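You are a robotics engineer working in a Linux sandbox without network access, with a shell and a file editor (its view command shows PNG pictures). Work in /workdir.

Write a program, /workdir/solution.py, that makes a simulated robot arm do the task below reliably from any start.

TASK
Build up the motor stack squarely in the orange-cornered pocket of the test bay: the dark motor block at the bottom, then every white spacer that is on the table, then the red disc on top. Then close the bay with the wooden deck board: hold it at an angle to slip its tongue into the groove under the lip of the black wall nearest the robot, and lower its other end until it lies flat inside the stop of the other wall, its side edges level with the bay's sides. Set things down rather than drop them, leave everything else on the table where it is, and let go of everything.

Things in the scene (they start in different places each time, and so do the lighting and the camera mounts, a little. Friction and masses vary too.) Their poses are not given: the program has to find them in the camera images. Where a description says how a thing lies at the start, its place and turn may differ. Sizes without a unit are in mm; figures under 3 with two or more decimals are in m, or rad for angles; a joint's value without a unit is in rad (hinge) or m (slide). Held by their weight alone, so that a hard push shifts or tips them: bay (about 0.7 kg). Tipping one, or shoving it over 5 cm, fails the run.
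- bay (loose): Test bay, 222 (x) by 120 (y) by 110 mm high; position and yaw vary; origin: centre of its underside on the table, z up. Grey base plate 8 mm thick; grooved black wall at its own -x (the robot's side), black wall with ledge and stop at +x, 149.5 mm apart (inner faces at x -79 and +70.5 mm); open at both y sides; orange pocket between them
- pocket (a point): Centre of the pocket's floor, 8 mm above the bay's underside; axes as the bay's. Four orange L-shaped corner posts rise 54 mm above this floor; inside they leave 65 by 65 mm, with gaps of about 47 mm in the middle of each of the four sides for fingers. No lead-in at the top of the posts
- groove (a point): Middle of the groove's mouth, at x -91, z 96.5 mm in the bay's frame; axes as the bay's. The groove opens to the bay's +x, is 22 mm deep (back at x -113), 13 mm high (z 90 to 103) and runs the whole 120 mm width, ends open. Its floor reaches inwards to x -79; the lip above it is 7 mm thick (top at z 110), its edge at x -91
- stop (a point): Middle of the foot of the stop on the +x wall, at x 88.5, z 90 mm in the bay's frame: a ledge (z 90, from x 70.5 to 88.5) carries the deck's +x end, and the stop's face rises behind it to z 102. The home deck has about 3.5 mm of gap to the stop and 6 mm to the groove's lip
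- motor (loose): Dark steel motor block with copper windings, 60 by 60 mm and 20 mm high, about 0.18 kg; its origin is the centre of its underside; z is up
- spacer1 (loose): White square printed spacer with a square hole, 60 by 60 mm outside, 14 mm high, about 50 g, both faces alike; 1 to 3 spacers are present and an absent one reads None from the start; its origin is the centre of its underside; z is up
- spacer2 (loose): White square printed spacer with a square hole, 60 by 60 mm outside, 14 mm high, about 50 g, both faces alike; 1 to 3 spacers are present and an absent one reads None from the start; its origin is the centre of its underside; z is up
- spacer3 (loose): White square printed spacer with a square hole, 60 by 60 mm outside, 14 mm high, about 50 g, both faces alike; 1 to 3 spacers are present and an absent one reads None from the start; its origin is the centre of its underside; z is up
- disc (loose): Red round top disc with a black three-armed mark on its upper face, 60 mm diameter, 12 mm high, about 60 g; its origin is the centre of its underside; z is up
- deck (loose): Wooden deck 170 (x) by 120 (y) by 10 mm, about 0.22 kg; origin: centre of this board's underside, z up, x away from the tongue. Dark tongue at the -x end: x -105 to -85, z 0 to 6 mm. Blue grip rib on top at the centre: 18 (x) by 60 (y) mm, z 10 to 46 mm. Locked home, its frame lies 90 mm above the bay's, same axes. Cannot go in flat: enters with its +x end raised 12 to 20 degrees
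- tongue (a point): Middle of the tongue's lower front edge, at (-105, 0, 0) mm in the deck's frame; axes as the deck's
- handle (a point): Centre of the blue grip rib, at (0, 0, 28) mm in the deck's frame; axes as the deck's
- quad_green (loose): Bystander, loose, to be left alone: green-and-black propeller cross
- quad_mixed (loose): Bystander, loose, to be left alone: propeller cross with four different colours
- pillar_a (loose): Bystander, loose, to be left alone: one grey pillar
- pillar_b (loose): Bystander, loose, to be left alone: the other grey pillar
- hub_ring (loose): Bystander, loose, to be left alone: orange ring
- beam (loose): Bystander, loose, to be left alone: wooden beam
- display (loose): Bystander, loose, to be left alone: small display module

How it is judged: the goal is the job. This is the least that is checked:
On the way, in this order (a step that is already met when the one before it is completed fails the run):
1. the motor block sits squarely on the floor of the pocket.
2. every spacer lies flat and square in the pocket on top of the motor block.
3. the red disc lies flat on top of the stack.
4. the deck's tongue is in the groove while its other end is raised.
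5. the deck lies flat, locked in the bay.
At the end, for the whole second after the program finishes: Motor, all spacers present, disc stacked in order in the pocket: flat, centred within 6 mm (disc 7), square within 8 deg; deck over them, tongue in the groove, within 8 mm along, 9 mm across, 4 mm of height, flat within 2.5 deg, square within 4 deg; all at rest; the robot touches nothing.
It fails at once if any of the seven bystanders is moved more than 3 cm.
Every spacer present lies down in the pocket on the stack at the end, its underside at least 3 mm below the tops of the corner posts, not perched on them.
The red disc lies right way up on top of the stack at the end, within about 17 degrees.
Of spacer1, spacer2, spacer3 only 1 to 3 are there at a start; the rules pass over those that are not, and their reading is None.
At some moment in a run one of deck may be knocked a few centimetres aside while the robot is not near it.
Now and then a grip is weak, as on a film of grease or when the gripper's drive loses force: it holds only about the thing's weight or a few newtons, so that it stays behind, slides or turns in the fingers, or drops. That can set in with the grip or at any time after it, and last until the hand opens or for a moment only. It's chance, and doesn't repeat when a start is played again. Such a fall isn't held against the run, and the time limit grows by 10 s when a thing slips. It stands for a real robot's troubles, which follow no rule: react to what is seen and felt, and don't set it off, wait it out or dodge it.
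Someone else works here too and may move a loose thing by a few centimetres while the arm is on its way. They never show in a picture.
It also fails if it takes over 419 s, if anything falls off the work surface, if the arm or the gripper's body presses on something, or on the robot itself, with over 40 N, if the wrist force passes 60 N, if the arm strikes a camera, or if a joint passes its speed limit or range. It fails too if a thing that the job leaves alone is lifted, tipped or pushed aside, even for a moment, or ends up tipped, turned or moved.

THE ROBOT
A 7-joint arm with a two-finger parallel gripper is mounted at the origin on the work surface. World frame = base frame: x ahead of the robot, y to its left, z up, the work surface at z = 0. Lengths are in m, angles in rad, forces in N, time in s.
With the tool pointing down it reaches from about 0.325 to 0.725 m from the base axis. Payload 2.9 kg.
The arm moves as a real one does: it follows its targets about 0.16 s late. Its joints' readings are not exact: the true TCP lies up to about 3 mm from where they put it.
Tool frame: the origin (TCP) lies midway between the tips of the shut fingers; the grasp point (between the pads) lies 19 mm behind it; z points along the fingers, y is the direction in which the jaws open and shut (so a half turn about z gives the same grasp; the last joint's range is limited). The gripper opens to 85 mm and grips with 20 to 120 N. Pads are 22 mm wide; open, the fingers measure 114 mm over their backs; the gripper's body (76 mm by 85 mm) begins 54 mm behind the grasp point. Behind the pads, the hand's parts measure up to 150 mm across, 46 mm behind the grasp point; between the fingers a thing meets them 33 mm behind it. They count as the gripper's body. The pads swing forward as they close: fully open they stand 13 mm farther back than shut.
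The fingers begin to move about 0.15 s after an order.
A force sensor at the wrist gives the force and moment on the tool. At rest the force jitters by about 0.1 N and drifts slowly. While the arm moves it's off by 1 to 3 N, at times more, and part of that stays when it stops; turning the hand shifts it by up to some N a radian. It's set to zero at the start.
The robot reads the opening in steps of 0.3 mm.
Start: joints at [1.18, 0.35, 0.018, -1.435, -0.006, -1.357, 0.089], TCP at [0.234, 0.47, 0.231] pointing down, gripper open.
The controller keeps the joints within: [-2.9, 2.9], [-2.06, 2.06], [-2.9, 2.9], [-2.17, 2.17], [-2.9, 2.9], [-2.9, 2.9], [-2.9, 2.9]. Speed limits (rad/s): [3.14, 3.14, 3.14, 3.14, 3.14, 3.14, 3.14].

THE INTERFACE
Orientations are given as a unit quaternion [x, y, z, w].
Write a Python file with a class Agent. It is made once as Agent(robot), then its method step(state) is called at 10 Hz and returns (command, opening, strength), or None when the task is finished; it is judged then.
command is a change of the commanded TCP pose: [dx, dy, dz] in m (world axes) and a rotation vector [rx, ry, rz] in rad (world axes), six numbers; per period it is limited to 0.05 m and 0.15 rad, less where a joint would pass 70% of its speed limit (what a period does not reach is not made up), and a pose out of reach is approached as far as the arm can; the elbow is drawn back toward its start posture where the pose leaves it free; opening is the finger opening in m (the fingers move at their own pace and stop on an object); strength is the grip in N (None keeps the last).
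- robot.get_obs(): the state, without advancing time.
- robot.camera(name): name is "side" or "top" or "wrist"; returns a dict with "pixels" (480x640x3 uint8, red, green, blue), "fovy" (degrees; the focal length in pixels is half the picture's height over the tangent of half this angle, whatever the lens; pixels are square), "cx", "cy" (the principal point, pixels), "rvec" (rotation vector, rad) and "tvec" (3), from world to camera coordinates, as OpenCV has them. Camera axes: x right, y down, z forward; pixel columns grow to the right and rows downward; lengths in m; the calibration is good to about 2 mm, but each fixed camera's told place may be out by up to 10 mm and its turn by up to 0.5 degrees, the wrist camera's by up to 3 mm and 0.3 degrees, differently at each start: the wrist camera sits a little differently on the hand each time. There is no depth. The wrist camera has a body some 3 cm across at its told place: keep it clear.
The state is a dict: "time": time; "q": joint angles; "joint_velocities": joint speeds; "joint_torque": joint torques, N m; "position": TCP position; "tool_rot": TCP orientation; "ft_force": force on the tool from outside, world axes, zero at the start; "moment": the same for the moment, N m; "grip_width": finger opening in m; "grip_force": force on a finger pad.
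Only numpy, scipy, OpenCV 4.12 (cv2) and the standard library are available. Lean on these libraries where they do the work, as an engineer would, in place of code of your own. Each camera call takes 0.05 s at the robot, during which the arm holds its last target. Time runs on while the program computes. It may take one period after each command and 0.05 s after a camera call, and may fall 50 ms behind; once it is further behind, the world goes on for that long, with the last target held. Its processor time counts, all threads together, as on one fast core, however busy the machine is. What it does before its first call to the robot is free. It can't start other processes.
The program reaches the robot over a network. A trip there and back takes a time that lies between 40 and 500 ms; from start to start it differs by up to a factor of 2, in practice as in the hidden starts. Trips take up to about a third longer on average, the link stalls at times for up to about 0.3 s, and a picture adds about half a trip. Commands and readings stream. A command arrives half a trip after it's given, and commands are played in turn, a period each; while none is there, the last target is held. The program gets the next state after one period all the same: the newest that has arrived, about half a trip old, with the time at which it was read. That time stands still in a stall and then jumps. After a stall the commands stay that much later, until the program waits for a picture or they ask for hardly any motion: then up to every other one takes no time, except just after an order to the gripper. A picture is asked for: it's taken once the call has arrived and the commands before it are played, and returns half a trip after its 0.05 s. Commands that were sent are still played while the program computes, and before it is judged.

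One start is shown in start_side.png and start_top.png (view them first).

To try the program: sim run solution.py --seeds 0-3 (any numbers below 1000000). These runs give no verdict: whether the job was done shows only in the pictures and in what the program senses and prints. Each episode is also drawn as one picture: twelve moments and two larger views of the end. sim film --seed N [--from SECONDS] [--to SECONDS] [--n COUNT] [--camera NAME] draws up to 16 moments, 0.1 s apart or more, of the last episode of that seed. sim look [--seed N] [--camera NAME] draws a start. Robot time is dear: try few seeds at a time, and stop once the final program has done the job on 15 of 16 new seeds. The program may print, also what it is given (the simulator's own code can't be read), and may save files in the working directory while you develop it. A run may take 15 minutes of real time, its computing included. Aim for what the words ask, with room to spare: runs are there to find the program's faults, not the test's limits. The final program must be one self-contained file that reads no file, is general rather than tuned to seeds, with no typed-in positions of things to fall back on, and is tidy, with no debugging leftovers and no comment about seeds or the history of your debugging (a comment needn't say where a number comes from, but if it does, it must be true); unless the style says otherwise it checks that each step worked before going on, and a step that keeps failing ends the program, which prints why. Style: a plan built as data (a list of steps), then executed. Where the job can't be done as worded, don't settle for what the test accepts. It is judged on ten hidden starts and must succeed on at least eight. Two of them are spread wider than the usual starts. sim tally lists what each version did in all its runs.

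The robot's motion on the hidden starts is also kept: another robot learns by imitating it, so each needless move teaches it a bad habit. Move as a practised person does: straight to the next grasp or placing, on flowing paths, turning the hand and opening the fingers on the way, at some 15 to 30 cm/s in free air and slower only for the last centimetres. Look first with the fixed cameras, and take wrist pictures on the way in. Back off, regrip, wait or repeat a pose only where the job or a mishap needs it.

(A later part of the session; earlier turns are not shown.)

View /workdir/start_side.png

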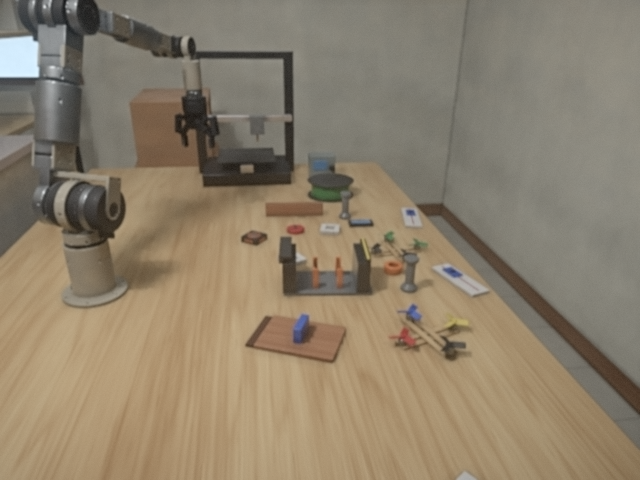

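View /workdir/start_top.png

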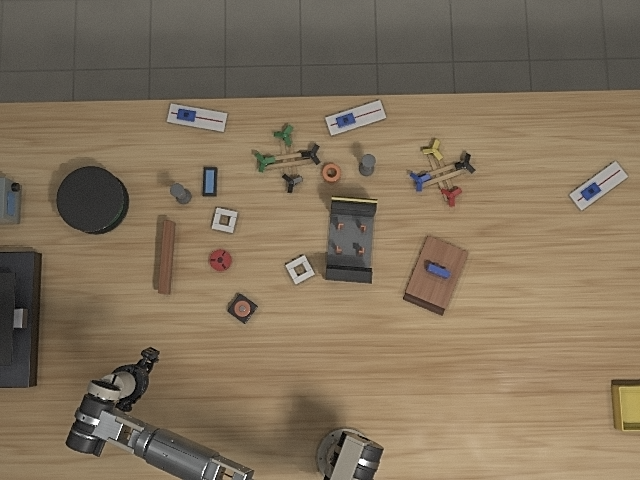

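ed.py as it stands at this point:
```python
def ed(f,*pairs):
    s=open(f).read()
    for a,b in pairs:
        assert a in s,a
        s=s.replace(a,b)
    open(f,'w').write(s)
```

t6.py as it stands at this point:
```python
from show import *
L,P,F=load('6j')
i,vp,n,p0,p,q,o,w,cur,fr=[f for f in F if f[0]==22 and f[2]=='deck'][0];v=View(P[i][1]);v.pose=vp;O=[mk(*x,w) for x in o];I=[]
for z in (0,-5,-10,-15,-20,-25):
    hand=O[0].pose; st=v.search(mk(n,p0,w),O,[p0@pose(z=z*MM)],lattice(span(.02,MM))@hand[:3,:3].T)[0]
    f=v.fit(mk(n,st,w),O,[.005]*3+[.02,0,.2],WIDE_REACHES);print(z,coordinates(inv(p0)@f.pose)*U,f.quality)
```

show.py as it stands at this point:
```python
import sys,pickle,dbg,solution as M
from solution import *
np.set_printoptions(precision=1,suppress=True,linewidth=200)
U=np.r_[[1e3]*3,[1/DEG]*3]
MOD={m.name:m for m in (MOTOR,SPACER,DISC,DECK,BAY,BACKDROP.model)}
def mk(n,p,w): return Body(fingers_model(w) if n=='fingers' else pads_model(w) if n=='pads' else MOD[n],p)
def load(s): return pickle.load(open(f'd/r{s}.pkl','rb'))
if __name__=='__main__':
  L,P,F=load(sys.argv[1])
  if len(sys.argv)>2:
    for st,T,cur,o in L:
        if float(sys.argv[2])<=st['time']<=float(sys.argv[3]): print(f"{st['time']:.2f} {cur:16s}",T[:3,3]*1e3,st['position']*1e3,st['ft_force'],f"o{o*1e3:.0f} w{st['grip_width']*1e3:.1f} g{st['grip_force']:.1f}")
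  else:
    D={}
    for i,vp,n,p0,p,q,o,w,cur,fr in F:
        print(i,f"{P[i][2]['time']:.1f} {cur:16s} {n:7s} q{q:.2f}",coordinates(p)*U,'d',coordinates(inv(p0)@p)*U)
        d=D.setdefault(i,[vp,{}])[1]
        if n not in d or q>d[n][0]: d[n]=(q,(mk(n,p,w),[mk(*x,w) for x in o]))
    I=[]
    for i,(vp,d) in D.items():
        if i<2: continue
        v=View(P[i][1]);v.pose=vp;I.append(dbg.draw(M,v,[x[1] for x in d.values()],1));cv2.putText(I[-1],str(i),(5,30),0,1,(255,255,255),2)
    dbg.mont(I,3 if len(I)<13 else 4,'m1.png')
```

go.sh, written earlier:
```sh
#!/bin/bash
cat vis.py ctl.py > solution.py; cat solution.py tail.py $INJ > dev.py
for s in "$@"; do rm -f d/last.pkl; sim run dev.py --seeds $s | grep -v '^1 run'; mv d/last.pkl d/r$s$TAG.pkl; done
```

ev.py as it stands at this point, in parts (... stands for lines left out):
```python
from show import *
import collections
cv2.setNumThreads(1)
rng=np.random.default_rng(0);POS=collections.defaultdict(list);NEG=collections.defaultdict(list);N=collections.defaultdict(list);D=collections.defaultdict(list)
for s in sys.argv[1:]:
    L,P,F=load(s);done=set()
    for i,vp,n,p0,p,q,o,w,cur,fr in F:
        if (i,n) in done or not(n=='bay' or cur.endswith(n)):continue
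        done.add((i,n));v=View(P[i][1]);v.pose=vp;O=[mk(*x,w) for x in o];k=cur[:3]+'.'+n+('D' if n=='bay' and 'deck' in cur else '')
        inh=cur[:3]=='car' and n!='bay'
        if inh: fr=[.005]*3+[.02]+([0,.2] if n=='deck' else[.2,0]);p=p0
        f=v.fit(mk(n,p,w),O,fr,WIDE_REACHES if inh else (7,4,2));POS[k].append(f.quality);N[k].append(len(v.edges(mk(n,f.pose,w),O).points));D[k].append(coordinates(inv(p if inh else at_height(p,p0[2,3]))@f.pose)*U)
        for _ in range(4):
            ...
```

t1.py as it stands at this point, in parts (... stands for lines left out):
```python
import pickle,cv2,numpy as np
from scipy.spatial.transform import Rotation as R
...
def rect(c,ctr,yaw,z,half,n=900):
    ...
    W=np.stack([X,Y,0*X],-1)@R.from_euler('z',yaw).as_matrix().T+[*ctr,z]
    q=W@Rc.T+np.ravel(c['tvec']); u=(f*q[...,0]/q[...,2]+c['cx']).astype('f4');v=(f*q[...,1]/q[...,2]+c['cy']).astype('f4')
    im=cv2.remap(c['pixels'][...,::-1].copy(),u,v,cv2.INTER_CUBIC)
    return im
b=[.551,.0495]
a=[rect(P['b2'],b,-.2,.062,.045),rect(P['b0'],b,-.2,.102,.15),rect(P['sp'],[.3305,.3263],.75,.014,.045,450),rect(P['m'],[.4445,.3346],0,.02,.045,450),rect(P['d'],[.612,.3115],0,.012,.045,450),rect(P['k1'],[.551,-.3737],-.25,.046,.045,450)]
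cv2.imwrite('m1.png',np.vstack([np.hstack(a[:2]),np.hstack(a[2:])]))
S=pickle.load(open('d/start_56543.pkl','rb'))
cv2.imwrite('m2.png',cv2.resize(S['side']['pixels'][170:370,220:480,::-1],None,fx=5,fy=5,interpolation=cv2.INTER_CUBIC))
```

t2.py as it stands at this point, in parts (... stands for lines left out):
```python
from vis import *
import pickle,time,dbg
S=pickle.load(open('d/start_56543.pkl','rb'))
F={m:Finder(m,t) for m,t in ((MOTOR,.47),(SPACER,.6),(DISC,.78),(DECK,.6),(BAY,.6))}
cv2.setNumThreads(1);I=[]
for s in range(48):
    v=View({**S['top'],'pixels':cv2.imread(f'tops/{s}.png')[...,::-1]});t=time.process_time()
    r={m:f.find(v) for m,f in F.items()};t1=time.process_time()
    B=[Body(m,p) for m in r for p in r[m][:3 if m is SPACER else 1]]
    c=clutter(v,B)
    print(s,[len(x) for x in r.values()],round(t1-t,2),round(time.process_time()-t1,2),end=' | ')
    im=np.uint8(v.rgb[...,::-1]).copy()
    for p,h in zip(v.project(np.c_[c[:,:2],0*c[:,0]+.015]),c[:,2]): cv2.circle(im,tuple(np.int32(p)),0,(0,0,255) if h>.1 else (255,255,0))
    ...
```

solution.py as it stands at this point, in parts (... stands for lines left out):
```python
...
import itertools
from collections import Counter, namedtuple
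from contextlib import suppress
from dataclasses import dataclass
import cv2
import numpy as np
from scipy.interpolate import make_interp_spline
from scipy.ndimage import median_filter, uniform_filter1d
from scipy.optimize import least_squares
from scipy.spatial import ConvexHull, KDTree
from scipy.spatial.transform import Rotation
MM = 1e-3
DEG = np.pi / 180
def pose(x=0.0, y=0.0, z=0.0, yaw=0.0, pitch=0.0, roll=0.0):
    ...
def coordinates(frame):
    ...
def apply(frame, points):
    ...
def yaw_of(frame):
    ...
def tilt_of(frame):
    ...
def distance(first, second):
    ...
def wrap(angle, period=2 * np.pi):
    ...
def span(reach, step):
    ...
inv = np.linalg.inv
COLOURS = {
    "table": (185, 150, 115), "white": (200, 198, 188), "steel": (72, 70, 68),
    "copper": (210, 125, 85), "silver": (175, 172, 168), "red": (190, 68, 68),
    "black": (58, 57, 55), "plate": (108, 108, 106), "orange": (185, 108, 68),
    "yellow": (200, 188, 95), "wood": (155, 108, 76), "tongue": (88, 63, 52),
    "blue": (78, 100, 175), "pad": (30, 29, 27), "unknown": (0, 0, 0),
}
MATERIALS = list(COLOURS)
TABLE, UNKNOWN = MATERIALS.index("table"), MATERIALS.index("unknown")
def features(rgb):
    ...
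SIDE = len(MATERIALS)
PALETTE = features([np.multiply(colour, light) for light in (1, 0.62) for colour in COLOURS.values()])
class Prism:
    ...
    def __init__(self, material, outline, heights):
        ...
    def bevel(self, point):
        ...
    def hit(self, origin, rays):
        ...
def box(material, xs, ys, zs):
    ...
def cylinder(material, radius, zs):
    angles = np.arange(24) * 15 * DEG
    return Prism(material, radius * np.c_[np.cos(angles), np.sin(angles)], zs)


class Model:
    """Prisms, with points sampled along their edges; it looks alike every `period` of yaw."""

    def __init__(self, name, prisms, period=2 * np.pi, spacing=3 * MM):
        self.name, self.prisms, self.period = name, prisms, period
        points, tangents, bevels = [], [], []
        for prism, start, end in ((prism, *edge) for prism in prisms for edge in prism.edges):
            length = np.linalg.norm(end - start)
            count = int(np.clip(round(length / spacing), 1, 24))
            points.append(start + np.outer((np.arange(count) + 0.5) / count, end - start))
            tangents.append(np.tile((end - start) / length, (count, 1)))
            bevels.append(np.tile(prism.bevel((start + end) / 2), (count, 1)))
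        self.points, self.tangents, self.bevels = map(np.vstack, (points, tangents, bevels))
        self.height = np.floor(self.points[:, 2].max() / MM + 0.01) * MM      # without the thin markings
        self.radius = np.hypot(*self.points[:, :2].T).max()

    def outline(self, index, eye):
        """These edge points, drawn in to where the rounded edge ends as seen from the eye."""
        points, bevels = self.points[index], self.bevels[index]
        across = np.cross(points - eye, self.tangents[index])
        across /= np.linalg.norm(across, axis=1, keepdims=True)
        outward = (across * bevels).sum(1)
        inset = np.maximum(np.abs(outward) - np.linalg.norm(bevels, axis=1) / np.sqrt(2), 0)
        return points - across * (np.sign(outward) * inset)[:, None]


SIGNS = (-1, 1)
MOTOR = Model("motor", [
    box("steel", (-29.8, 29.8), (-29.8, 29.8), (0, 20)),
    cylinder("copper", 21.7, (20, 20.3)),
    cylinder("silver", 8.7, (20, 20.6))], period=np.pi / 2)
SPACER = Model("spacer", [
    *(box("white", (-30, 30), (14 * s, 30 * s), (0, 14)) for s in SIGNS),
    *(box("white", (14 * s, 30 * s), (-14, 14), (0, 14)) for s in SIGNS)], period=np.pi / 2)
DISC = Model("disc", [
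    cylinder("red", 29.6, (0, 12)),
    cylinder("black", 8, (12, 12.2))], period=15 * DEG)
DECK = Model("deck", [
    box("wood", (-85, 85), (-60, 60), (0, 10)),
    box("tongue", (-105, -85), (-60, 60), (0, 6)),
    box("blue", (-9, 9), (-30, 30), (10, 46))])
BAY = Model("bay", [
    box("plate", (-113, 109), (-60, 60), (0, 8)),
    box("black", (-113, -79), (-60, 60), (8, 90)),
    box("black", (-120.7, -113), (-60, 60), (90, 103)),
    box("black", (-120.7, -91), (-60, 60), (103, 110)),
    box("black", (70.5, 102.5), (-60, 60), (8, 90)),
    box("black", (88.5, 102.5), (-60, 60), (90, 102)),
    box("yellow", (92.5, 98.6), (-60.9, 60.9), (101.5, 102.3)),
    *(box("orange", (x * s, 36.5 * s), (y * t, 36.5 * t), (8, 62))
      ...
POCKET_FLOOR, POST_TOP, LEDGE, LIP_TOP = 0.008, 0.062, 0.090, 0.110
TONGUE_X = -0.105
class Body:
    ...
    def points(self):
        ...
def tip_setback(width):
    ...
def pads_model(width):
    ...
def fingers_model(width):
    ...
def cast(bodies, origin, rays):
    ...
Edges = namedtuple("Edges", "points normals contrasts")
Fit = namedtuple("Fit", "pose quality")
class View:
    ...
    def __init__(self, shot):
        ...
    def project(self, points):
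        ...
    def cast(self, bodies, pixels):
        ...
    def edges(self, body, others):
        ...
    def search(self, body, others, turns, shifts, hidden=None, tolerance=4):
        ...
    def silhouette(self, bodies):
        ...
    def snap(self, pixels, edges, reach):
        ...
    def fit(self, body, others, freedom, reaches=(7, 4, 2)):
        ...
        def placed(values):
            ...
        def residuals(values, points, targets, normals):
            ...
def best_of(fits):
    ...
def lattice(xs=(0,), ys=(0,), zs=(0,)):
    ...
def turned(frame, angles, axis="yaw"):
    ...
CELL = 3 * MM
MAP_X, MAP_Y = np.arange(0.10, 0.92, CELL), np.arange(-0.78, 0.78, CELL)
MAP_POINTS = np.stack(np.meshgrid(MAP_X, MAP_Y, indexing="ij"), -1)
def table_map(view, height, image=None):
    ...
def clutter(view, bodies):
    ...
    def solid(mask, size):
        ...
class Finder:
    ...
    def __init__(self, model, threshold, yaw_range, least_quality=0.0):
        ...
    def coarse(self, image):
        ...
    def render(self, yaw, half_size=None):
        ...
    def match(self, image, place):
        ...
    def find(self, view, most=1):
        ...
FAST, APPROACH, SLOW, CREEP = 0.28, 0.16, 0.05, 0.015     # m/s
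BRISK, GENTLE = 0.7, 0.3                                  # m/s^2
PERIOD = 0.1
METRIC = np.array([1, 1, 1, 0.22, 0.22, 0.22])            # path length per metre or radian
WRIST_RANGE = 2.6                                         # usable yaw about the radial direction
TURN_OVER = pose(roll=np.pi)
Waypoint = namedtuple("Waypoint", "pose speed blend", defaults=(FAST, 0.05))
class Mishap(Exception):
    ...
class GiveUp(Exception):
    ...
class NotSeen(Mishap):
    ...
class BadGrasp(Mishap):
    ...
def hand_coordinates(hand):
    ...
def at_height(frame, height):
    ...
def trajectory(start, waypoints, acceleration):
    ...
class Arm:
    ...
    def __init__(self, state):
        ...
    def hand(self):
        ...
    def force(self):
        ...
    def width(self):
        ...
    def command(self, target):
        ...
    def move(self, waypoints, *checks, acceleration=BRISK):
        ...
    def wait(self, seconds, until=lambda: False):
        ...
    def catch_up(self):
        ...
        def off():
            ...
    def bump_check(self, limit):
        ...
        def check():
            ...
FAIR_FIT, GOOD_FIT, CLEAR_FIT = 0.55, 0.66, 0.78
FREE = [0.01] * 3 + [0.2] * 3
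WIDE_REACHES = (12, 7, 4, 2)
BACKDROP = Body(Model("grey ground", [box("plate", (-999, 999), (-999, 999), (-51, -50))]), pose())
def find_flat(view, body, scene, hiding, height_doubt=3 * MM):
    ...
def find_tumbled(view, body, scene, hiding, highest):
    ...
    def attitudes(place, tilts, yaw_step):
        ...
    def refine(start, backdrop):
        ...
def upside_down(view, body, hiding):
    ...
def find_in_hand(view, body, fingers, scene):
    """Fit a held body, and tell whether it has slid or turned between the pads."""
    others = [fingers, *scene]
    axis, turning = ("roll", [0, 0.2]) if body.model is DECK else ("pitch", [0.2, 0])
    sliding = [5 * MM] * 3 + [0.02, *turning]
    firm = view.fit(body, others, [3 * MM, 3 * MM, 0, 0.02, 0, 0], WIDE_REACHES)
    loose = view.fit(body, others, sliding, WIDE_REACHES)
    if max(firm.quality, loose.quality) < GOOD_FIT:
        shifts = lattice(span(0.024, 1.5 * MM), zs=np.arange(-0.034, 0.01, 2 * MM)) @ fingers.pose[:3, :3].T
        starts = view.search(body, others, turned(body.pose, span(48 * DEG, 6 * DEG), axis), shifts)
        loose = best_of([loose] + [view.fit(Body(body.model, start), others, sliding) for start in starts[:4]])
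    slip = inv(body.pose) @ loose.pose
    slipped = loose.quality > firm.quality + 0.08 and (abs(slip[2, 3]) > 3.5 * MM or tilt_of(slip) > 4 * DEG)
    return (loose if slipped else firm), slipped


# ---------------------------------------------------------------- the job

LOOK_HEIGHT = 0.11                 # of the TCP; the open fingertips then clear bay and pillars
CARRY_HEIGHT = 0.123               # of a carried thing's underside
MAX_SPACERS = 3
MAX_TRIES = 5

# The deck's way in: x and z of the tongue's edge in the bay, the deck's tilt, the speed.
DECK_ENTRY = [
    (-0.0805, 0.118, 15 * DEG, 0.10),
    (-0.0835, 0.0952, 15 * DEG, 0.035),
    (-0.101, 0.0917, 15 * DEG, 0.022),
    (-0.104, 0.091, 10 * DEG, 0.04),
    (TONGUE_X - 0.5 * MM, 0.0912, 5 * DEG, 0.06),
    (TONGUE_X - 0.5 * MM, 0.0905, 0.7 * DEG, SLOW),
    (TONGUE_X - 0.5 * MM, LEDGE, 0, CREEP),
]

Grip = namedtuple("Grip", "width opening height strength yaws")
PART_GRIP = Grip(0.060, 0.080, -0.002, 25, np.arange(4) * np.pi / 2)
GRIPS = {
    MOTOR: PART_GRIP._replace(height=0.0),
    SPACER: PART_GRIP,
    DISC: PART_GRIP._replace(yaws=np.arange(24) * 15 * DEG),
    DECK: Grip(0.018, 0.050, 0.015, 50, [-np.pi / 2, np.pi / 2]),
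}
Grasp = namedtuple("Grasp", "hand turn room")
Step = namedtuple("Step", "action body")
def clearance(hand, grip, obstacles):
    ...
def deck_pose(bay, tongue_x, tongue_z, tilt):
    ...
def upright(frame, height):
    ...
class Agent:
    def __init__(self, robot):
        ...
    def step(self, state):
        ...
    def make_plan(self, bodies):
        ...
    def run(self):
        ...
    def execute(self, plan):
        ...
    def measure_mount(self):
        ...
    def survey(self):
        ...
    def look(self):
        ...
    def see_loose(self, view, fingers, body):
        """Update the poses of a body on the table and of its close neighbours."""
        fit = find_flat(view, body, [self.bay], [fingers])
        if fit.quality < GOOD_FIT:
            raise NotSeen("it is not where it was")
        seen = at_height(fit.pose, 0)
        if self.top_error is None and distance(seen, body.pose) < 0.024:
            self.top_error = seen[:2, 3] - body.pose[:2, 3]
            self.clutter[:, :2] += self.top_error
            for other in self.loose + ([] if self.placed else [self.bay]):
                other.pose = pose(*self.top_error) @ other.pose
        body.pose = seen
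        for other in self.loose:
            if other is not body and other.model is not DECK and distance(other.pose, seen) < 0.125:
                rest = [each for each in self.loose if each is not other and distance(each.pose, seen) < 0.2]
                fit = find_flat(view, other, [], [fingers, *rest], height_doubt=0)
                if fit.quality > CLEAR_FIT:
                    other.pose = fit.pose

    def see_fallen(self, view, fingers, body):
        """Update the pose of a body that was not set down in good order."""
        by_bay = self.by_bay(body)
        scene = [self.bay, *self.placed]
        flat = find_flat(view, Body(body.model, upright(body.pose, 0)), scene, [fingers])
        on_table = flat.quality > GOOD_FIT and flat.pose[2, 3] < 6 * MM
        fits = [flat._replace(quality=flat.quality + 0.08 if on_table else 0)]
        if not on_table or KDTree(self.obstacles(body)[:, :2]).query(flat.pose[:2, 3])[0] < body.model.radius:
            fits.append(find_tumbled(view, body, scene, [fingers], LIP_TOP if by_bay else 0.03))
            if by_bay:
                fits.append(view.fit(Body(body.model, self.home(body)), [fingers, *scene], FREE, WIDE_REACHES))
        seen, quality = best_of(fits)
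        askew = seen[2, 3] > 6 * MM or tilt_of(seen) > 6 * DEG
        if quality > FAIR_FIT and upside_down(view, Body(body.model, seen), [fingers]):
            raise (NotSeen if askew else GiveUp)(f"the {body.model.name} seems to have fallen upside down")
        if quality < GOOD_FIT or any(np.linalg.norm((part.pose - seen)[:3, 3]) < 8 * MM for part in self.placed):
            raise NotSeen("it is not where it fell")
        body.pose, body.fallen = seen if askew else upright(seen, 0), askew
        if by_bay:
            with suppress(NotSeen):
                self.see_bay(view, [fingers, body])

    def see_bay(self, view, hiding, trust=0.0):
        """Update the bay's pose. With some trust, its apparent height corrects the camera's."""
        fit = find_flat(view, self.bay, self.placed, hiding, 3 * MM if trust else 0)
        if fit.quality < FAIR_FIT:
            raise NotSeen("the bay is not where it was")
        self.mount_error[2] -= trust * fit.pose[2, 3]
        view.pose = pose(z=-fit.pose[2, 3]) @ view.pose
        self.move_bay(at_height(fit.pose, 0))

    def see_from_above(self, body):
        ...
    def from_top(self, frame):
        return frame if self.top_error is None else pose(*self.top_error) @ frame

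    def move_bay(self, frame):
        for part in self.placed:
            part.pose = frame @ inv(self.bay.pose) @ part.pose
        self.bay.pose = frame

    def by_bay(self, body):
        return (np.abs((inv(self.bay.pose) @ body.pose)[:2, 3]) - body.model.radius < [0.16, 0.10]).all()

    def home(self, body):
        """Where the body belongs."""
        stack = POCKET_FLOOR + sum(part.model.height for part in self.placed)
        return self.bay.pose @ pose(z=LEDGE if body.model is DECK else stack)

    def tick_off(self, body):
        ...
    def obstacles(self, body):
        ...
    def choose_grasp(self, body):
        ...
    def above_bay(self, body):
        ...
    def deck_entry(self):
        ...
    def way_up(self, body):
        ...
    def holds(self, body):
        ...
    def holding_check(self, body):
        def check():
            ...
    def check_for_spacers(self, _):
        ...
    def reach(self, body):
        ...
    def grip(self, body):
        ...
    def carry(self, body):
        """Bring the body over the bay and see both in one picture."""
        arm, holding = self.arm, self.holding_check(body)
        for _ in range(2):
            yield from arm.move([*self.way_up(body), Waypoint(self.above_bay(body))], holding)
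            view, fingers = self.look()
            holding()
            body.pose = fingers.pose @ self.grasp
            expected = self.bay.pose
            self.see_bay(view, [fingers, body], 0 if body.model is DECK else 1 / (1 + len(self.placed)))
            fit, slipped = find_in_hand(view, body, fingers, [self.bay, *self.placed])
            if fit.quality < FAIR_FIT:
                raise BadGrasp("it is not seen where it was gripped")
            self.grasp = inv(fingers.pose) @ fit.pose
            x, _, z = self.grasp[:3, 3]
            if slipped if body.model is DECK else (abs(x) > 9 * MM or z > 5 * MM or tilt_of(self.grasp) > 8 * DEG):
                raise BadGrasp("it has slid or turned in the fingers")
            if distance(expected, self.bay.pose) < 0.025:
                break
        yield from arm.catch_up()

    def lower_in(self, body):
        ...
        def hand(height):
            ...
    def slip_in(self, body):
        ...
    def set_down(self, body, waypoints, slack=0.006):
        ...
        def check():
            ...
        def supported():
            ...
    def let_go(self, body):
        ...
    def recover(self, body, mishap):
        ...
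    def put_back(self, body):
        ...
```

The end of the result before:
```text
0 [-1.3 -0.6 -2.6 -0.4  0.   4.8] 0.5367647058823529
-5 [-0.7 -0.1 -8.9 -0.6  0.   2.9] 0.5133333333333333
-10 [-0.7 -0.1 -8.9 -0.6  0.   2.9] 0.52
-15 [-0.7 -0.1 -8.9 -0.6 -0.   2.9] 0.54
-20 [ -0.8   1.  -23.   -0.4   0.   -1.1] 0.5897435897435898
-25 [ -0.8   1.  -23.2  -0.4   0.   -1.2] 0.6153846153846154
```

```bash
cd /workdir; python3 - <<'E'
from ed import ed
ed('vis.py',('spacing=3 * MM):','spacing=3 * MM, most=24):'),('1, 24))','1, most))'),('(10, 46))])','(10, 46))], spacing=3.5 * MM, most=40)'))
ed('ctl.py',('0.015, 50,','0.015, 28,'),
('''        askew = seen[2, 3] > 6 * MM or tilt_of(seen) > 6 * DEG
''','''        askew = seen[2, 3] > 6 * MM or tilt_of(seen) > 6 * DEG or self.over_bay(seen, 0.015)
'''),
('''    def by_bay(self, body):
        return (np.abs((inv(self.bay.pose) @ body.pose)[:2, 3]) - body.model.radius < [0.16, 0.10]).all()
''','''    def over_bay(self, frame, margin):
        return (np.abs((inv(self.bay.pose) @ frame)[:2, 3]) - margin < [0.115, 0.06]).all()

    def by_bay(self, body):
        return self.over_bay(body.pose, body.model.radius + 0.04)
'''),
('''            if fit.quality < FAIR_FIT:
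                raise BadGrasp''','''            if fit.quality < FAIR_FIT + (0.05 if body.model is DECK else 0):
                raise BadGrasp'''),('MAX_TRIES = 5','MAX_TRIES = 6'))
E
cat vis.py ctl.py > solution.py; python3 t6.py; sed -i 's/    for i,vp,n,p0,p,q,o,w,cur,fr in F:/    for i,vp,n,p0,p,q,o,w,cur,fr in sorted(F,key=lambda f:0 if f[8][:3]=="car" and f[2]!="bay" else -f[5]):/' ev.py; OMP_NUM_THREADS=1 python3 ev.py 0a 1a 2a 5a 9a | grep -E "deck|bay|rea"
```

```bash
cd /workdir; ./go.sh 17 21 29 33 37 43 | cut -c1-220; python3 forces.py 17 21 29 33 37 43 | cut -c1-260
```

```text
0 [-1.3 -0.6 -2.5 -0.4  0.   4.8] 0.5906432748538012
-5 [-0.8 -0.  -8.3 -0.4  0.   5.1] 0.5894736842105263
-10 [-0.8 -0.  -8.2 -0.4  0.   5. ] 0.5947368421052631
-15 [-0.9 -0.  -8.4 -0.4  0.   5. ] 0.5894736842105263
-20 [ -1.    1.2 -20.3  -0.4   0.    5.1] 0.5846153846153846
-25 [  0.2   1.3 -24.5  -0.3   0.    0.3] 0.5151515151515151
car.bay      n 26 pts 162 pos 0.65 0.77 neg 0.25 0.56 [ 0.1  0.  -0.6  0.   0.   0. ] [0.6 0.2 1.6 0.1 0.  0. ]
car.bayD     n  4 pts 172 pos 0.77 0.87 neg 0.28 0.56 [-0.1 -0.   0.   0.1  0.   0. ] [0.2 0.6 0.  0.3 0.  0. ]
car.deck     n  4 pts 135 pos 0.68 0.73 neg 0.38 0.60 [-0.2 -0.5  0.5 -0.   0.  -3.4] [0.9 1.  2.4 0.1 0.  6.1]
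let.bayD     n  4 pts 321 pos 0.63 0.69 neg 0.35 0.72 [0.  0.3 0.  0.  0.  0. ] [0.1 1.7 0.  0.3 0.  0. ]
let.deck     n  4 pts 229 pos 0.87 0.93 neg 0.45 0.61 [-0.   0.2 -1.1 -0.   0.1  0.2] [0.1 0.5 1.5 0.1 0.1 0.4]
rea.deck     n  5 pts 243 pos 0.79 0.83 neg 0.37 0.75 [-0.1 -0.3 -1.3  0.   0.   0. ] [0.3 0.7 1.6 0.2 0.  0. ]
rea.disc     n  5 pts 123 pos 0.96 0.97 neg 0.16 0.27 [-0.   0.  -2.1  0.9  0.   0. ] [0.6 0.1 3.4 2.  0.  0. ]
rea.motor    n  5 pts 175 pos 0.80 0.89 neg 0.28 0.42 [-0.1  0.  -2.2  0.   0.   0. ] [0.3 0.1 3.2 0.2 0.  0. ]
rea.spacer   n 17 pts 155 pos 0.81 0.94 neg 0.38 0.56 [ 0.1  0.  -1.5  0.1  0.   0. ] [0.3 0.  2.1 0.2 0.  0. ]
```

```text
seed 17: ran (86.99 s, 6.25 s of it while the program computed)
  peaks (forces smoothed over 0.04 s; joint_speed as a share of its limit): {'wrist_N': 24.58, 'joint_speed': 0.43}; upsets: ['deck knocked at 21.6 s']
  printed:
    Mishap at 44.3 s in carry (spacer): it slipped out of the fingers
    Done: the stack is built and the deck is home.
seed 17 drawn, picture: /workdir/pics/film_17_17.png
seed 21: ran (79.6 s, 2.86 s of it while the program computed)
  peaks (forces smoothed over 0.04 s; joint_speed as a share of its limit): {'wrist_N': 20.01, 'joint_speed': 0.21}; upsets: ['deck knocked at 36.2 s']
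  printed:
    Done: the stack is built and the deck is home.
seed 21 drawn, picture: /workdir/pics/film_18_21.png
seed 29: ran (66.88 s, 2.65 s of it while the program computed)
  peaks (forces smoothed over 0.04 s; joint_speed as a share of its limit): {'wrist_N': 24.48, 'joint_speed': 0.47}
  printed:
    Done: the stack is built and the deck is home.
seed 29 drawn, picture: /workdir/pics/film_19_29.png
seed 33: ran (67.57 s, 3.87 s of it while the program computed)
  peaks (forces smoothed over 0.04 s; joint_speed as a share of its limit): {'wrist_N': 18.89, 'joint_speed': 0.34}; upsets: ['motor was moved 18 mm at 3.0 s', 'deck knocked at 11.3 s']
  printed:
    Done: the stack is built and the deck is home.
seed 33 drawn, picture: /workdir/pics/film_20_33.png
seed 37: ran (74.91 s, 5.3 s of it while the program computed)
  peaks (forces smoothed over 0.04 s; joint_speed as a share of its limit): {'wrist_N': 16.95, 'joint_speed': 0.36}
  printed:
    Done: the stack is built and the deck is home.
seed 37 drawn, picture: /workdir/pics/film_21_37.png
seed 43: ran (64.68 s, 3.28 s of it while the program computed)
  peaks (forces smoothed over 0.04 s; joint_speed as a share of its limit): {'wrist_N': 19.43, 'joint_speed': 0.37}; upsets: ['deck knocked at 43.8 s']
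  printed:
    Done: the stack is built and the deck is home.
seed 43 drawn, picture: /workdir/pics/film_22_43.png
seed 17
 lower_in:motor   2.7s creep0 dF [1.  1.  0.7] err [ 0.4 -0.9  1.5] z 8.2 Fz 9.1
 lower_in:spacer  2.5s creep1 dF [0.7 1.2 0.8] err [ 0.3 -0.9  1.3] z 27.8 Fz 5.7
 lower_in:spacer  2.2s creep0 dF [0.5 0.7 0.5] err [ 0.2 -0.9  1.1] z 41.8 Fz 7.9
   weak carry:spacer 43.6 44.2
 lower_in:spacer  1.9s creep0 dF [0.7 0.5 0.8] err [ 0.2 -0.9  1.6] z 56.3 Fz 9.1
 lower_in:disc    1.6s creep0 dF [0.6 0.5 1. ] err [ 0.2 -0.9  1.3] z 70.0 Fz 3.8
 slip_in:deck     3.9s creep0 dF [0.6 2.4 0.4] err [ 0.3 -0.9  2. ] z 90.7 Fz 3.6
  Q rea.mot=0.85 car.bay=0.70 car.mot=0.98 let.mot=0.91 rea.spa=0.90 car.spa=0.80 let.spa=0.82 rea.bay=0.78 rea.dis=0.98 car.dis=0.95 let.dis=0.94 rea.dec=0.89 car.dec=0.86 let.bay=0.69 let.dec=0.92
  inhand [[0.9, 0.6, -2.1, 0.5], [1.3, 0.6, -0.8, 0.1], [1.0, 0.6, -0.7, 0.7], [-1.2, 0.7, -0.8, 0.2], [1.8, 0.5, 0.1, 1.4], [0.5, 0.5, -1.1, 0.0]]
  end [[0.1, -0.6, -1.6, 0.8, -0.1], [0.1, -0.7, -1.4, 0.2, 0.1], [-0.6, -0.7, -1.5, 0.2, 0.6], [0.9, -0.8, -0.7, 0.3, -0.0], [0.8, -0.8, -0.0, -1.0, 0.2], [0.6, 0.5, 0.0, 0.1, 0.0], [-0.4, 0.1, -1.3, 0.2, 0.4]]
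  tongue 81/111.4/15 82/105.3/15 85/98.7/15 90/92.7/15 93/91.6/15 97/92.3/15 102/92.2/14 103/92.7/12 104/91.8/10 105/91.5/7 105/91.4/5 105/91.1/3 105/90.7/1
seed 21
 lower_in:motor   2.7s creep0 dF [0.7 0.5 1.2] err [ 0.6 -0.9  1.6] z 8.3 Fz 10.0
 lower_in:spacer  2.4s creep0 dF [0.7 0.5 0.8] err [ 0.4 -1.   1.4] z 28.1 Fz 5.0
 lower_in:spacer  2.1s creep0 dF [0.5 0.2 0.8] err [ 0.3 -0.9  1.3] z 42.0 Fz 4.2
 lower_in:spacer  1.9s creep0 dF [0.7 0.7 0.7] err [ 0.3 -0.9  1.4] z 56.1 Fz 4.8
 lower_in:disc    1.7s creep0 dF [0.4 0.8 0.4] err [ 0.2 -1.2  1.7] z 70.4 Fz 5.8
 slip_in:deck     3.9s creep0 dF [0.8 3.  0.9] err [ 0.4 -0.8  1.6] z 90.3 Fz 4.0
  Q rea.mot=0.90 car.bay=0.83 car.mot=0.87 let.mot=0.84 rea.spa=0.95 car.spa=0.90 let.spa=0.85 rea.dis=0.97 car.dis=0.98 let.dis=0.94 rea.dec=0.84 car.dec=0.72 let.bay=0.78 let.dec=0.89
  inhand [[1.6, -0.5, -0.3, -1.7], [0.7, -0.4, -0.6, 0.8], [0.1, -0.4, -0.0, 0.3], [0.2, -0.5, -0.4, 0.6], [0.5, -0.6, 0.1, 0.5], [0.6, -0.8, 1.5, 0.0]]
  end [[1.2, -0.7, -0.3, 0.6, -0.1], [0.8, -0.9, -0.4, 0.1, 0.4], [1.1, -0.8, 0.0, 0.2, 0.1], [0.4, -0.7, -0.2, 0.0, 0.5], [0.6, -0.9, 0.6, -0.0, 0.3], [0.1, 0.6, 0.0, 0.4, 0.0], [0.9, 0.3, -0.7, 0.3, -0.2]]
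  tongue 81/111.5/15 82/101.5/15 85/96.4/15 89/92.6/15 93/90.6/15 97/91.6/15 103/92.6/14 103/92.5/12 104/91.6/10 104/91.3/9 105/91.0/6 105/90.8/3 105/90.1/1
seed 29
 lower_in:motor   2.7s creep0 dF [1.1 1.1 0.8] err [ 0.4 -0.9  1.6] z 8.3 Fz 8.4
   weak carry:spacer 20.9 20.9
 lower_in:spacer  2.2s creep0 dF [0.6 0.6 0.8] err [ 1.8 -1.2  4.2] z 30.9 Fz 16.8
 lower_in:spacer  2.1s creep0 dF [0.9 0.7 0.6] err [ 0.2 -1.   1.5] z 42.2 Fz 6.3
 lower_in:disc    1.9s creep0 dF [0.8 0.9 0.7] err [ 0.3 -0.9  1.5] z 56.2 Fz 8.3
 slip_in:deck     4.1s creep0 dF [0.9 0.7 0.7] err [ 0.4 -1.   0.9] z 89.6 Fz 2.9
  Q rea.mot=0.89 car.bay=0.83 car.mot=0.93 let.mot=0.85 rea.spa=0.95 car.spa=0.89 let.spa=0.82 rea.dis=0.98 car.dis=0.93 let.dis=0.93 rea.dec=0.71 car.dec=0.79 let.bay=0.66 let.dec=0.97
  inhand [[-0.2, -0.5, -0.3, 1.2], [-0.9, -0.4, -2.5, 0.8], [0.6, -0.4, 0.4, 0.6], [0.7, -0.6, 1.0, 0.1], [-0.7, 1.3, 0.9, 0.0]]
  end [[0.6, -0.8, -0.3, -0.2, -1.2], [1.3, -0.9, -0.3, 0.3, 0.1], [0.9, -0.9, 0.4, 0.3, -0.1], [1.1, -0.9, 0.6, -0.2, 0.1], [0.8, 0.6, 0.0, 0.3, 0.0], [1.4, -0.4, 0.1, -0.1, -0.1]]
  tongue 81/109.7/15 83/102.2/15 85/97.1/15 91/92.0/15 94/92.7/15 97/92.7/15 101/92.4/14 103/92.6/12 104/92.0/11 105/91.5/8 105/91.4/5 105/91.2/3 105/90.5/1 105/89.7/0
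seed 33
 lower_in:motor   2.6s creep0 dF [0.5 1.  0.9] err [ 0.3 -0.8  1.4] z 8.1 Fz 5.9
 lower_in:spacer  2.2s creep0 dF [0.6 0.7 0.8] err [ 0.3 -0.9  1.4] z 28.0 Fz 5.6
 lower_in:spacer  2.0s creep1 dF [0.5 0.5 0.8] err [ 0.3 -0.9  1.2] z 41.7 Fz 5.7
 lower_in:spacer  1.7s creep0 dF [0.4 0.4 1.1] err [ 0.8 -0.9  1.5] z 56.2 Fz 6.8
 lower_in:disc    1.6s creep0 dF [0.7 0.6 1. ] err [ 0.6 -0.9  0.7] z 69.4 Fz 1.9
   weak lower_in:disc 49.7 50.4
 slip_in:deck     3.7s creep0 dF [1.2 2.4 0.7] err [ 0.5 -0.7  2.3] z 91.0 Fz 4.1
  Q rea.mot=0.83 car.bay=0.83 car.mot=0.91 let.mot=0.82 rea.spa=0.96 car.spa=0.90 let.spa=0.86 rea.dis=0.98 car.dis=0.91 let.dis=0.92 rea.dec=0.79 car.dec=0.82 let.bay=0.75 let.dec=0.93
  inhand [[0.0, 0.2, -0.5, -0.9], [-0.2, 0.2, -0.2, 0.1], [0.2, 0.2, 0.6, -0.2], [0.0, 0.3, -1.0, 0.4], [1.8, 0.1, -0.7, 0.2], [-0.3, -0.5, -1.3, 0.0]]
  end [[0.6, -0.7, -0.3, 0.3, -1.6], [0.8, -0.6, 0.0, 0.3, -0.2], [0.5, -0.8, -0.3, 0.4, 0.3], [0.7, -0.6, -0.4, 0.1, 0.2], [-0.1, -0.7, 0.3, -0.4, 0.0], [-0.4, 0.0, 0.0, 0.2, 0.0], [0.1, 0.6, -0.8, 0.5, 0.1]]
  tongue 81/111.0/15 82/103.6/15 83/98.2/15 86/95.1/15 93/91.1/15 96/91.6/15 100/91.7/14 103/92.4/13 103/91.5/11 104/91.2/8 105/91.1/6 105/90.9/3 105/90.4/2
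seed 37
 lower_in:motor   2.6s creep0 dF [1.3 0.8 0.7] err [ 0.2 -0.9  1.5] z 8.2 Fz 8.9
 lower_in:spacer  2.3s creep0 dF [0.6 0.8 0.6] err [ 0.3 -0.9  1.6] z 28.3 Fz 8.2
 lower_in:spacer  2.5s creep5 dF [1.  0.5 0.6] err [ 0.2 -0.9  1.3] z 40.8 Fz 2.4
 lower_in:spacer  2.0s creep0 dF [1.4 0.8 0.6] err [ 0.3 -0.6  1.3] z 56.0 Fz 4.6
 lower_in:disc    1.6s creep0 dF [0.8 0.8 0.8] err [ 0.2 -0.9  1.4] z 70.1 Fz 6.0
 slip_in:deck     3.9s creep0 dF [1.1 2.2 0.6] err [ 0.4 -0.6  1.4] z 90.1 Fz 6.6
  Q rea.mot=0.92 car.bay=0.75 car.mot=0.88 let.mot=0.81 rea.spa=0.93 car.spa=0.81 let.spa=0.82 rea.dis=0.99 car.dis=1.00 let.dis=0.96 rea.dec=0.90 car.dec=0.83 let.bay=0.71 let.dec=0.90
  inhand [[0.9, 0.8, -0.8, -1.7], [-0.3, 0.8, -0.4, 0.5], [0.7, 0.8, 0.6, 0.5], [0.4, 0.7, -0.6, 0.4], [0.8, 0.6, 0.4, 0.6], [-0.9, -1.6, -0.8, -0.0]]
  end [[-0.0, -0.7, -0.7, -1.0, -2.4], [0.6, -0.8, -0.3, 0.5, -0.1], [0.2, -0.8, -0.9, 0.4, 0.5], [-0.0, -0.5, -0.4, 0.1, 0.2], [0.5, -0.8, 0.3, 0.6, 0.3], [0.1, -0.4, 0.0, 0.2, 0.0], [1.1, 0.3, -1.1, 0.3, -0.0]]
  tongue 80/110.6/15 83/102.4/15 84/98.4/15 89/93.4/15 94/91.0/15 97/91.7/15 103/92.2/14 103/91.9/12 104/91.2/10 104/91.1/8 105/91.0/5 105/90.7/3 105/90.2/1
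seed 43
 lower_in:motor   2.7s creep0 dF [0.7 0.7 0.5] err [ 0.3 -0.9  1.1] z 7.8 Fz 7.2
 lower_in:spacer  2.5s creep1 dF [0.5 0.7 0.5] err [ 0.2 -0.9  1.1] z 27.5 Fz 8.1
 lower_in:spacer  2.0s creep0 dF [0.5 0.6 1. ] err [ 0.7 -1.   1.7] z 42.4 Fz 8.9
 lower_in:disc    1.8s creep0 dF [0.5 0.6 0.8] err [ 0.4 -0.9  0.8] z 55.5 Fz 1.7
   weak lower_in:disc 43.7 45.3
   weak carry:deck 53.5 53.5
 slip_in:deck     3.9s creep0 dF [0.7 1.6 0.6] err [ 0.3 -0.8  1.5] z 90.2 Fz 4.6
  Q rea.mot=0.87 car.bay=0.77 car.mot=0.98 let.mot=0.90 rea.spa=0.89 car.spa=0.87 let.spa=0.86 rea.dis=1.00 car.dis=0.97 let.dis=0.93 rea.dec=0.81 car.dec=0.74 let.bay=0.67 let.dec=0.90
  inhand [[-0.1, 0.2, -0.8, 0.4], [-0.1, 0.3, 0.0, -0.2], [-1.0, 0.3, -0.9, -0.0], [1.5, 0.1, 1.0, 0.2], [-0.1, -1.6, 1.8, 0.0]]
  end [[0.0, -0.6, -1.6, 0.1, -1.5], [0.5, -0.9, -0.9, 0.3, 0.3], [1.2, -0.8, -0.3, 0.5, 0.3], [0.8, -1.0, 0.6, -0.4, 0.2], [-0.6, -0.2, 0.0, 0.2, 0.0], [0.4, -0.0, -0.6, 0.2, 0.0]]
  tongue 81/109.1/15 82/103.6/15 85/97.1/15 90/92.2/15 94/91.2/15 97/91.8/15 103/92.3/14 103/92.2/12 104/91.4/10 105/91.1/8 105/90.9/5 105/90.6/3 105/90.2/2
```

```bash
cd /workdir; python3 - <<'E'
from ed import ed
ed('vis.py',('spacing=3 * MM, most=24):','spacing=3 * MM):'),('1, most))','1, 24))'),('(10, 46))], spacing=3.5 * MM, most=40)','(10, 46))])'))
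ed('ctl.py',('''        fit = find_flat(view, body, [self.bay], [fingers])
''','''        fit = find_flat(view, body, [self.bay], [fingers])
        if body.model is DECK:         # from above, a shadow can pass for the tongue
            reversed_deck = Body(DECK, fit.pose @ pose(yaw=np.pi))
            fit = best_of([fit, view.fit(reversed_deck, [self.bay, fingers], [0.01, 0.01, 0, 0.2, 0, 0])])
'''))
E
cat vis.py ctl.py > solution.py
cat > t7.py <<'E'
from show import *
import collections
cv2.setNumThreads(1)
for s,t in(('2a',2.7),('9a',3.2),('3j',2.8),('33',3.0)):
    L,P,F=load(s);m=[f for f in F if f[2]=='motor'][-1 if 0 else 1][4][:3,3];st=min((l[0] for l in L),key=lambda x:abs(x['time']-t));print(s,st['time'],(st['position']-m)*1e3,'pic',P[2][2]['time'])
for s in '17 21 29 33 37 43'.split():
    L,P,F=load(s);d=collections.defaultdict(float)
    for st,T,c,o in L:d[c[:4]]=max(d[c[:4]],round(float(np.linalg.norm(st['ft_force']))))
    Q=np.array([l[0]['q'] for l in L]);print(s,dict(d),abs(Q).max(0).round(2).tolist())
S=pickle.load(open('d/start_56543.pkl','rb'));I=[]
class Rb:
    def camera(s,n):return {**S['top'],'pixels':s.im}
r=Rb();a=Agent(r);a.arm=Arm(S['st'])
for s in range(48):
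    r.im=cv2.imread(f'tops/{s}.png')[...,::-1];list(a.survey());o=[]
    v=View(r.camera(0));im=r.im[...,::-1].copy();c=a.clutter
    for p,h in zip(v.project(np.c_[c[:,:2],0*c[:,0]+.015]),c[:,2]): cv2.circle(im,tuple(np.int32(p)),0,(0,0,255) if h>.1 else (255,255,0))
    for b in list(a.loose):
        g=a.choose_grasp(b);o.append(min(99,round(g.room*1e3)));a.loose.remove(b);a.arm.target=a.bay.pose
        p=np.int32(v.project(apply(g.hand if b.model is not DECK else b.pose@pose(-.05,yaw=np.pi/2),np.array([[0,.055,0],[0,-.055,0]]))));cv2.line(im,p[0],p[1],(0,255,0),2)
    a.arm.target=a.arm.hand;print(s,o,end=' | ');I.append(im[110:380,90:570])
dbg.mont(I[8:32],4,'m1.png')
E
OMP_NUM_THREADS=1 python3 t7.py; OMP_NUM_THREADS=1 python3 ev.py 17 21 29 33 37 43 | grep deck
```

View /workdir/m1.png

```text
2a 2.725 [-63.1  92.2 170.2] pic 3.525
9a 3.2167 [-82.4 106.  148.8] pic 4.05
3j 2.825 [-195.7   86.7  187.4] pic 4.2917
33 2.975 [-107.5   78.3  152.5] pic 3.9583
17 {'reac': 10, 'grip': 2, 'carr': 25, 'lowe': 2, 'let_': 9, 'slip': 3} [1.18, 0.82, 0.32, 1.92, 0.22, 1.36, 1.75]
21 {'reac': 10, 'grip': 3, 'carr': 16, 'lowe': 2, 'let_': 8, 'slip': 4} [1.18, 0.98, 0.27, 1.61, 0.21, 1.43, 1.38]
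29 {'reac': 19, 'grip': 1, 'carr': 18, 'lowe': 3, 'let_': 17, 'slip': 3} [1.18, 0.89, 0.28, 1.7, 0.25, 1.36, 1.9]
33 {'reac': 9, 'grip': 1, 'carr': 19, 'lowe': 3, 'let_': 7, 'slip': 4} [1.18, 0.91, 0.3, 1.87, 0.26, 1.36, 1.38]
37 {'reac': 9, 'grip': 1, 'carr': 17, 'lowe': 2, 'let_': 8, 'slip': 4} [1.18, 0.89, 0.23, 1.92, 0.16, 1.36, 1.78]
43 {'reac': 12, 'grip': 1, 'carr': 19, 'lowe': 2, 'let_': 9, 'slip': 3} [1.18, 0.97, 0.27, 2.0, 0.21, 1.4, 2.04]
0 [48, 55, 99, 39, 99] | 1 [74, 57, 99, 99] | 2 [55, 60, 99, 32, 99] | 3 [58, 49, 35, 99] | 4 [38, 30, 32, 24, 99] | 5 [99, 99, 63, 40, 44, 90] | 6 [32, 99, 35, 99] | 7 [91, 63, 24, 61, 88] | 8 [69, 63, 62, 99, 76, 99] | 9 [58, 36, 51, 38, 99, 99] | 10 [54, 63, 42, 13, 99, 99] | 11 [74, 23, 57, 18, 18, 99] | 12 [24, 77, 74, 24, 99, 99] | 13 [49, 99, 63, 47, 55, 99] | 14 [23, 81, 57, 71, 31, 99] | 15 [26, 51, 29, 43, 99, 99] | 16 [54, 58, 99, 97, 99] | 17 [54, 83, 39, 14, 99, 99] | 18 [35, 65, 37, 37, 99, 99] | 19 [50, 79, 47, 99] | 20 [47, 53, 45, 89, 99] | 21 [60, 15, 46, 39, 26, 99] | 22 [74, 99, 35, 20, 99] | 23 [48, 63, 50, 99, 27, 99] | 24 [99, 43, 17, 99] | 25 [99, 70, 31, 99] | 26 [41, 23, 59, 99, 99, 68] | 27 [59, 99, 44, 14, 27, 99] | 28 [48, 44, 36, 18, 99, 99] | 29 [47, 49, 99, 90, 99] | 30 [28, 56, 76, 99, 99] | 31 [41, 42, 47, 54, 99, 99] | 32 [78, 58, 29, 98] | 33 [34, 95, 47, 27, 17, 99] | 34 [44, 72, 60, 99, 32, 59] | 35 [49, 99, 39, 37, 63, 99] | 36 [75, 14, 53, 99] | 37 [23, 69, 69, 29, 99, 86] | 38 [33, 99, 49, 99] | 39 [51, 13, 36, 65, 99] | 40 [78, 30, 34, 24, 99, 99] | 41 [77, 62, 22, 99] | 42 [89, 99, 55, 74, 37, 99] | 43 [72, 99, 49, 23, 99] | 44 [75, 38, 99, 99] | 45 [99, 59, 96, 38, 57, 99] | 46 [60, 61, 42, 57, 38, 98] | 47 [43, 99, 27, 22, 97] | car.deck     n  6 pts 101 pos 0.74 0.80 neg 0.23 0.51 [-0.2 -0.4 -0.5 -0.   0.   0. ] [0.9 1.6 1.3 0.2 0.  0.7]
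let.deck     n  6 pts 190 pos 0.89 0.92 neg 0.47 0.68 [ 0.  -0.  -0.8  0.   0.   0.1] [0.  0.1 1.3 0.  0.1 0.2]
rea.deck     n  8 pts 205 pos 0.72 0.86 neg 0.35 0.62 [ 0.   0.  -1.1  0.   0.   0. ] [0.1 0.2 2.4 0.2 0.  0. ]
```

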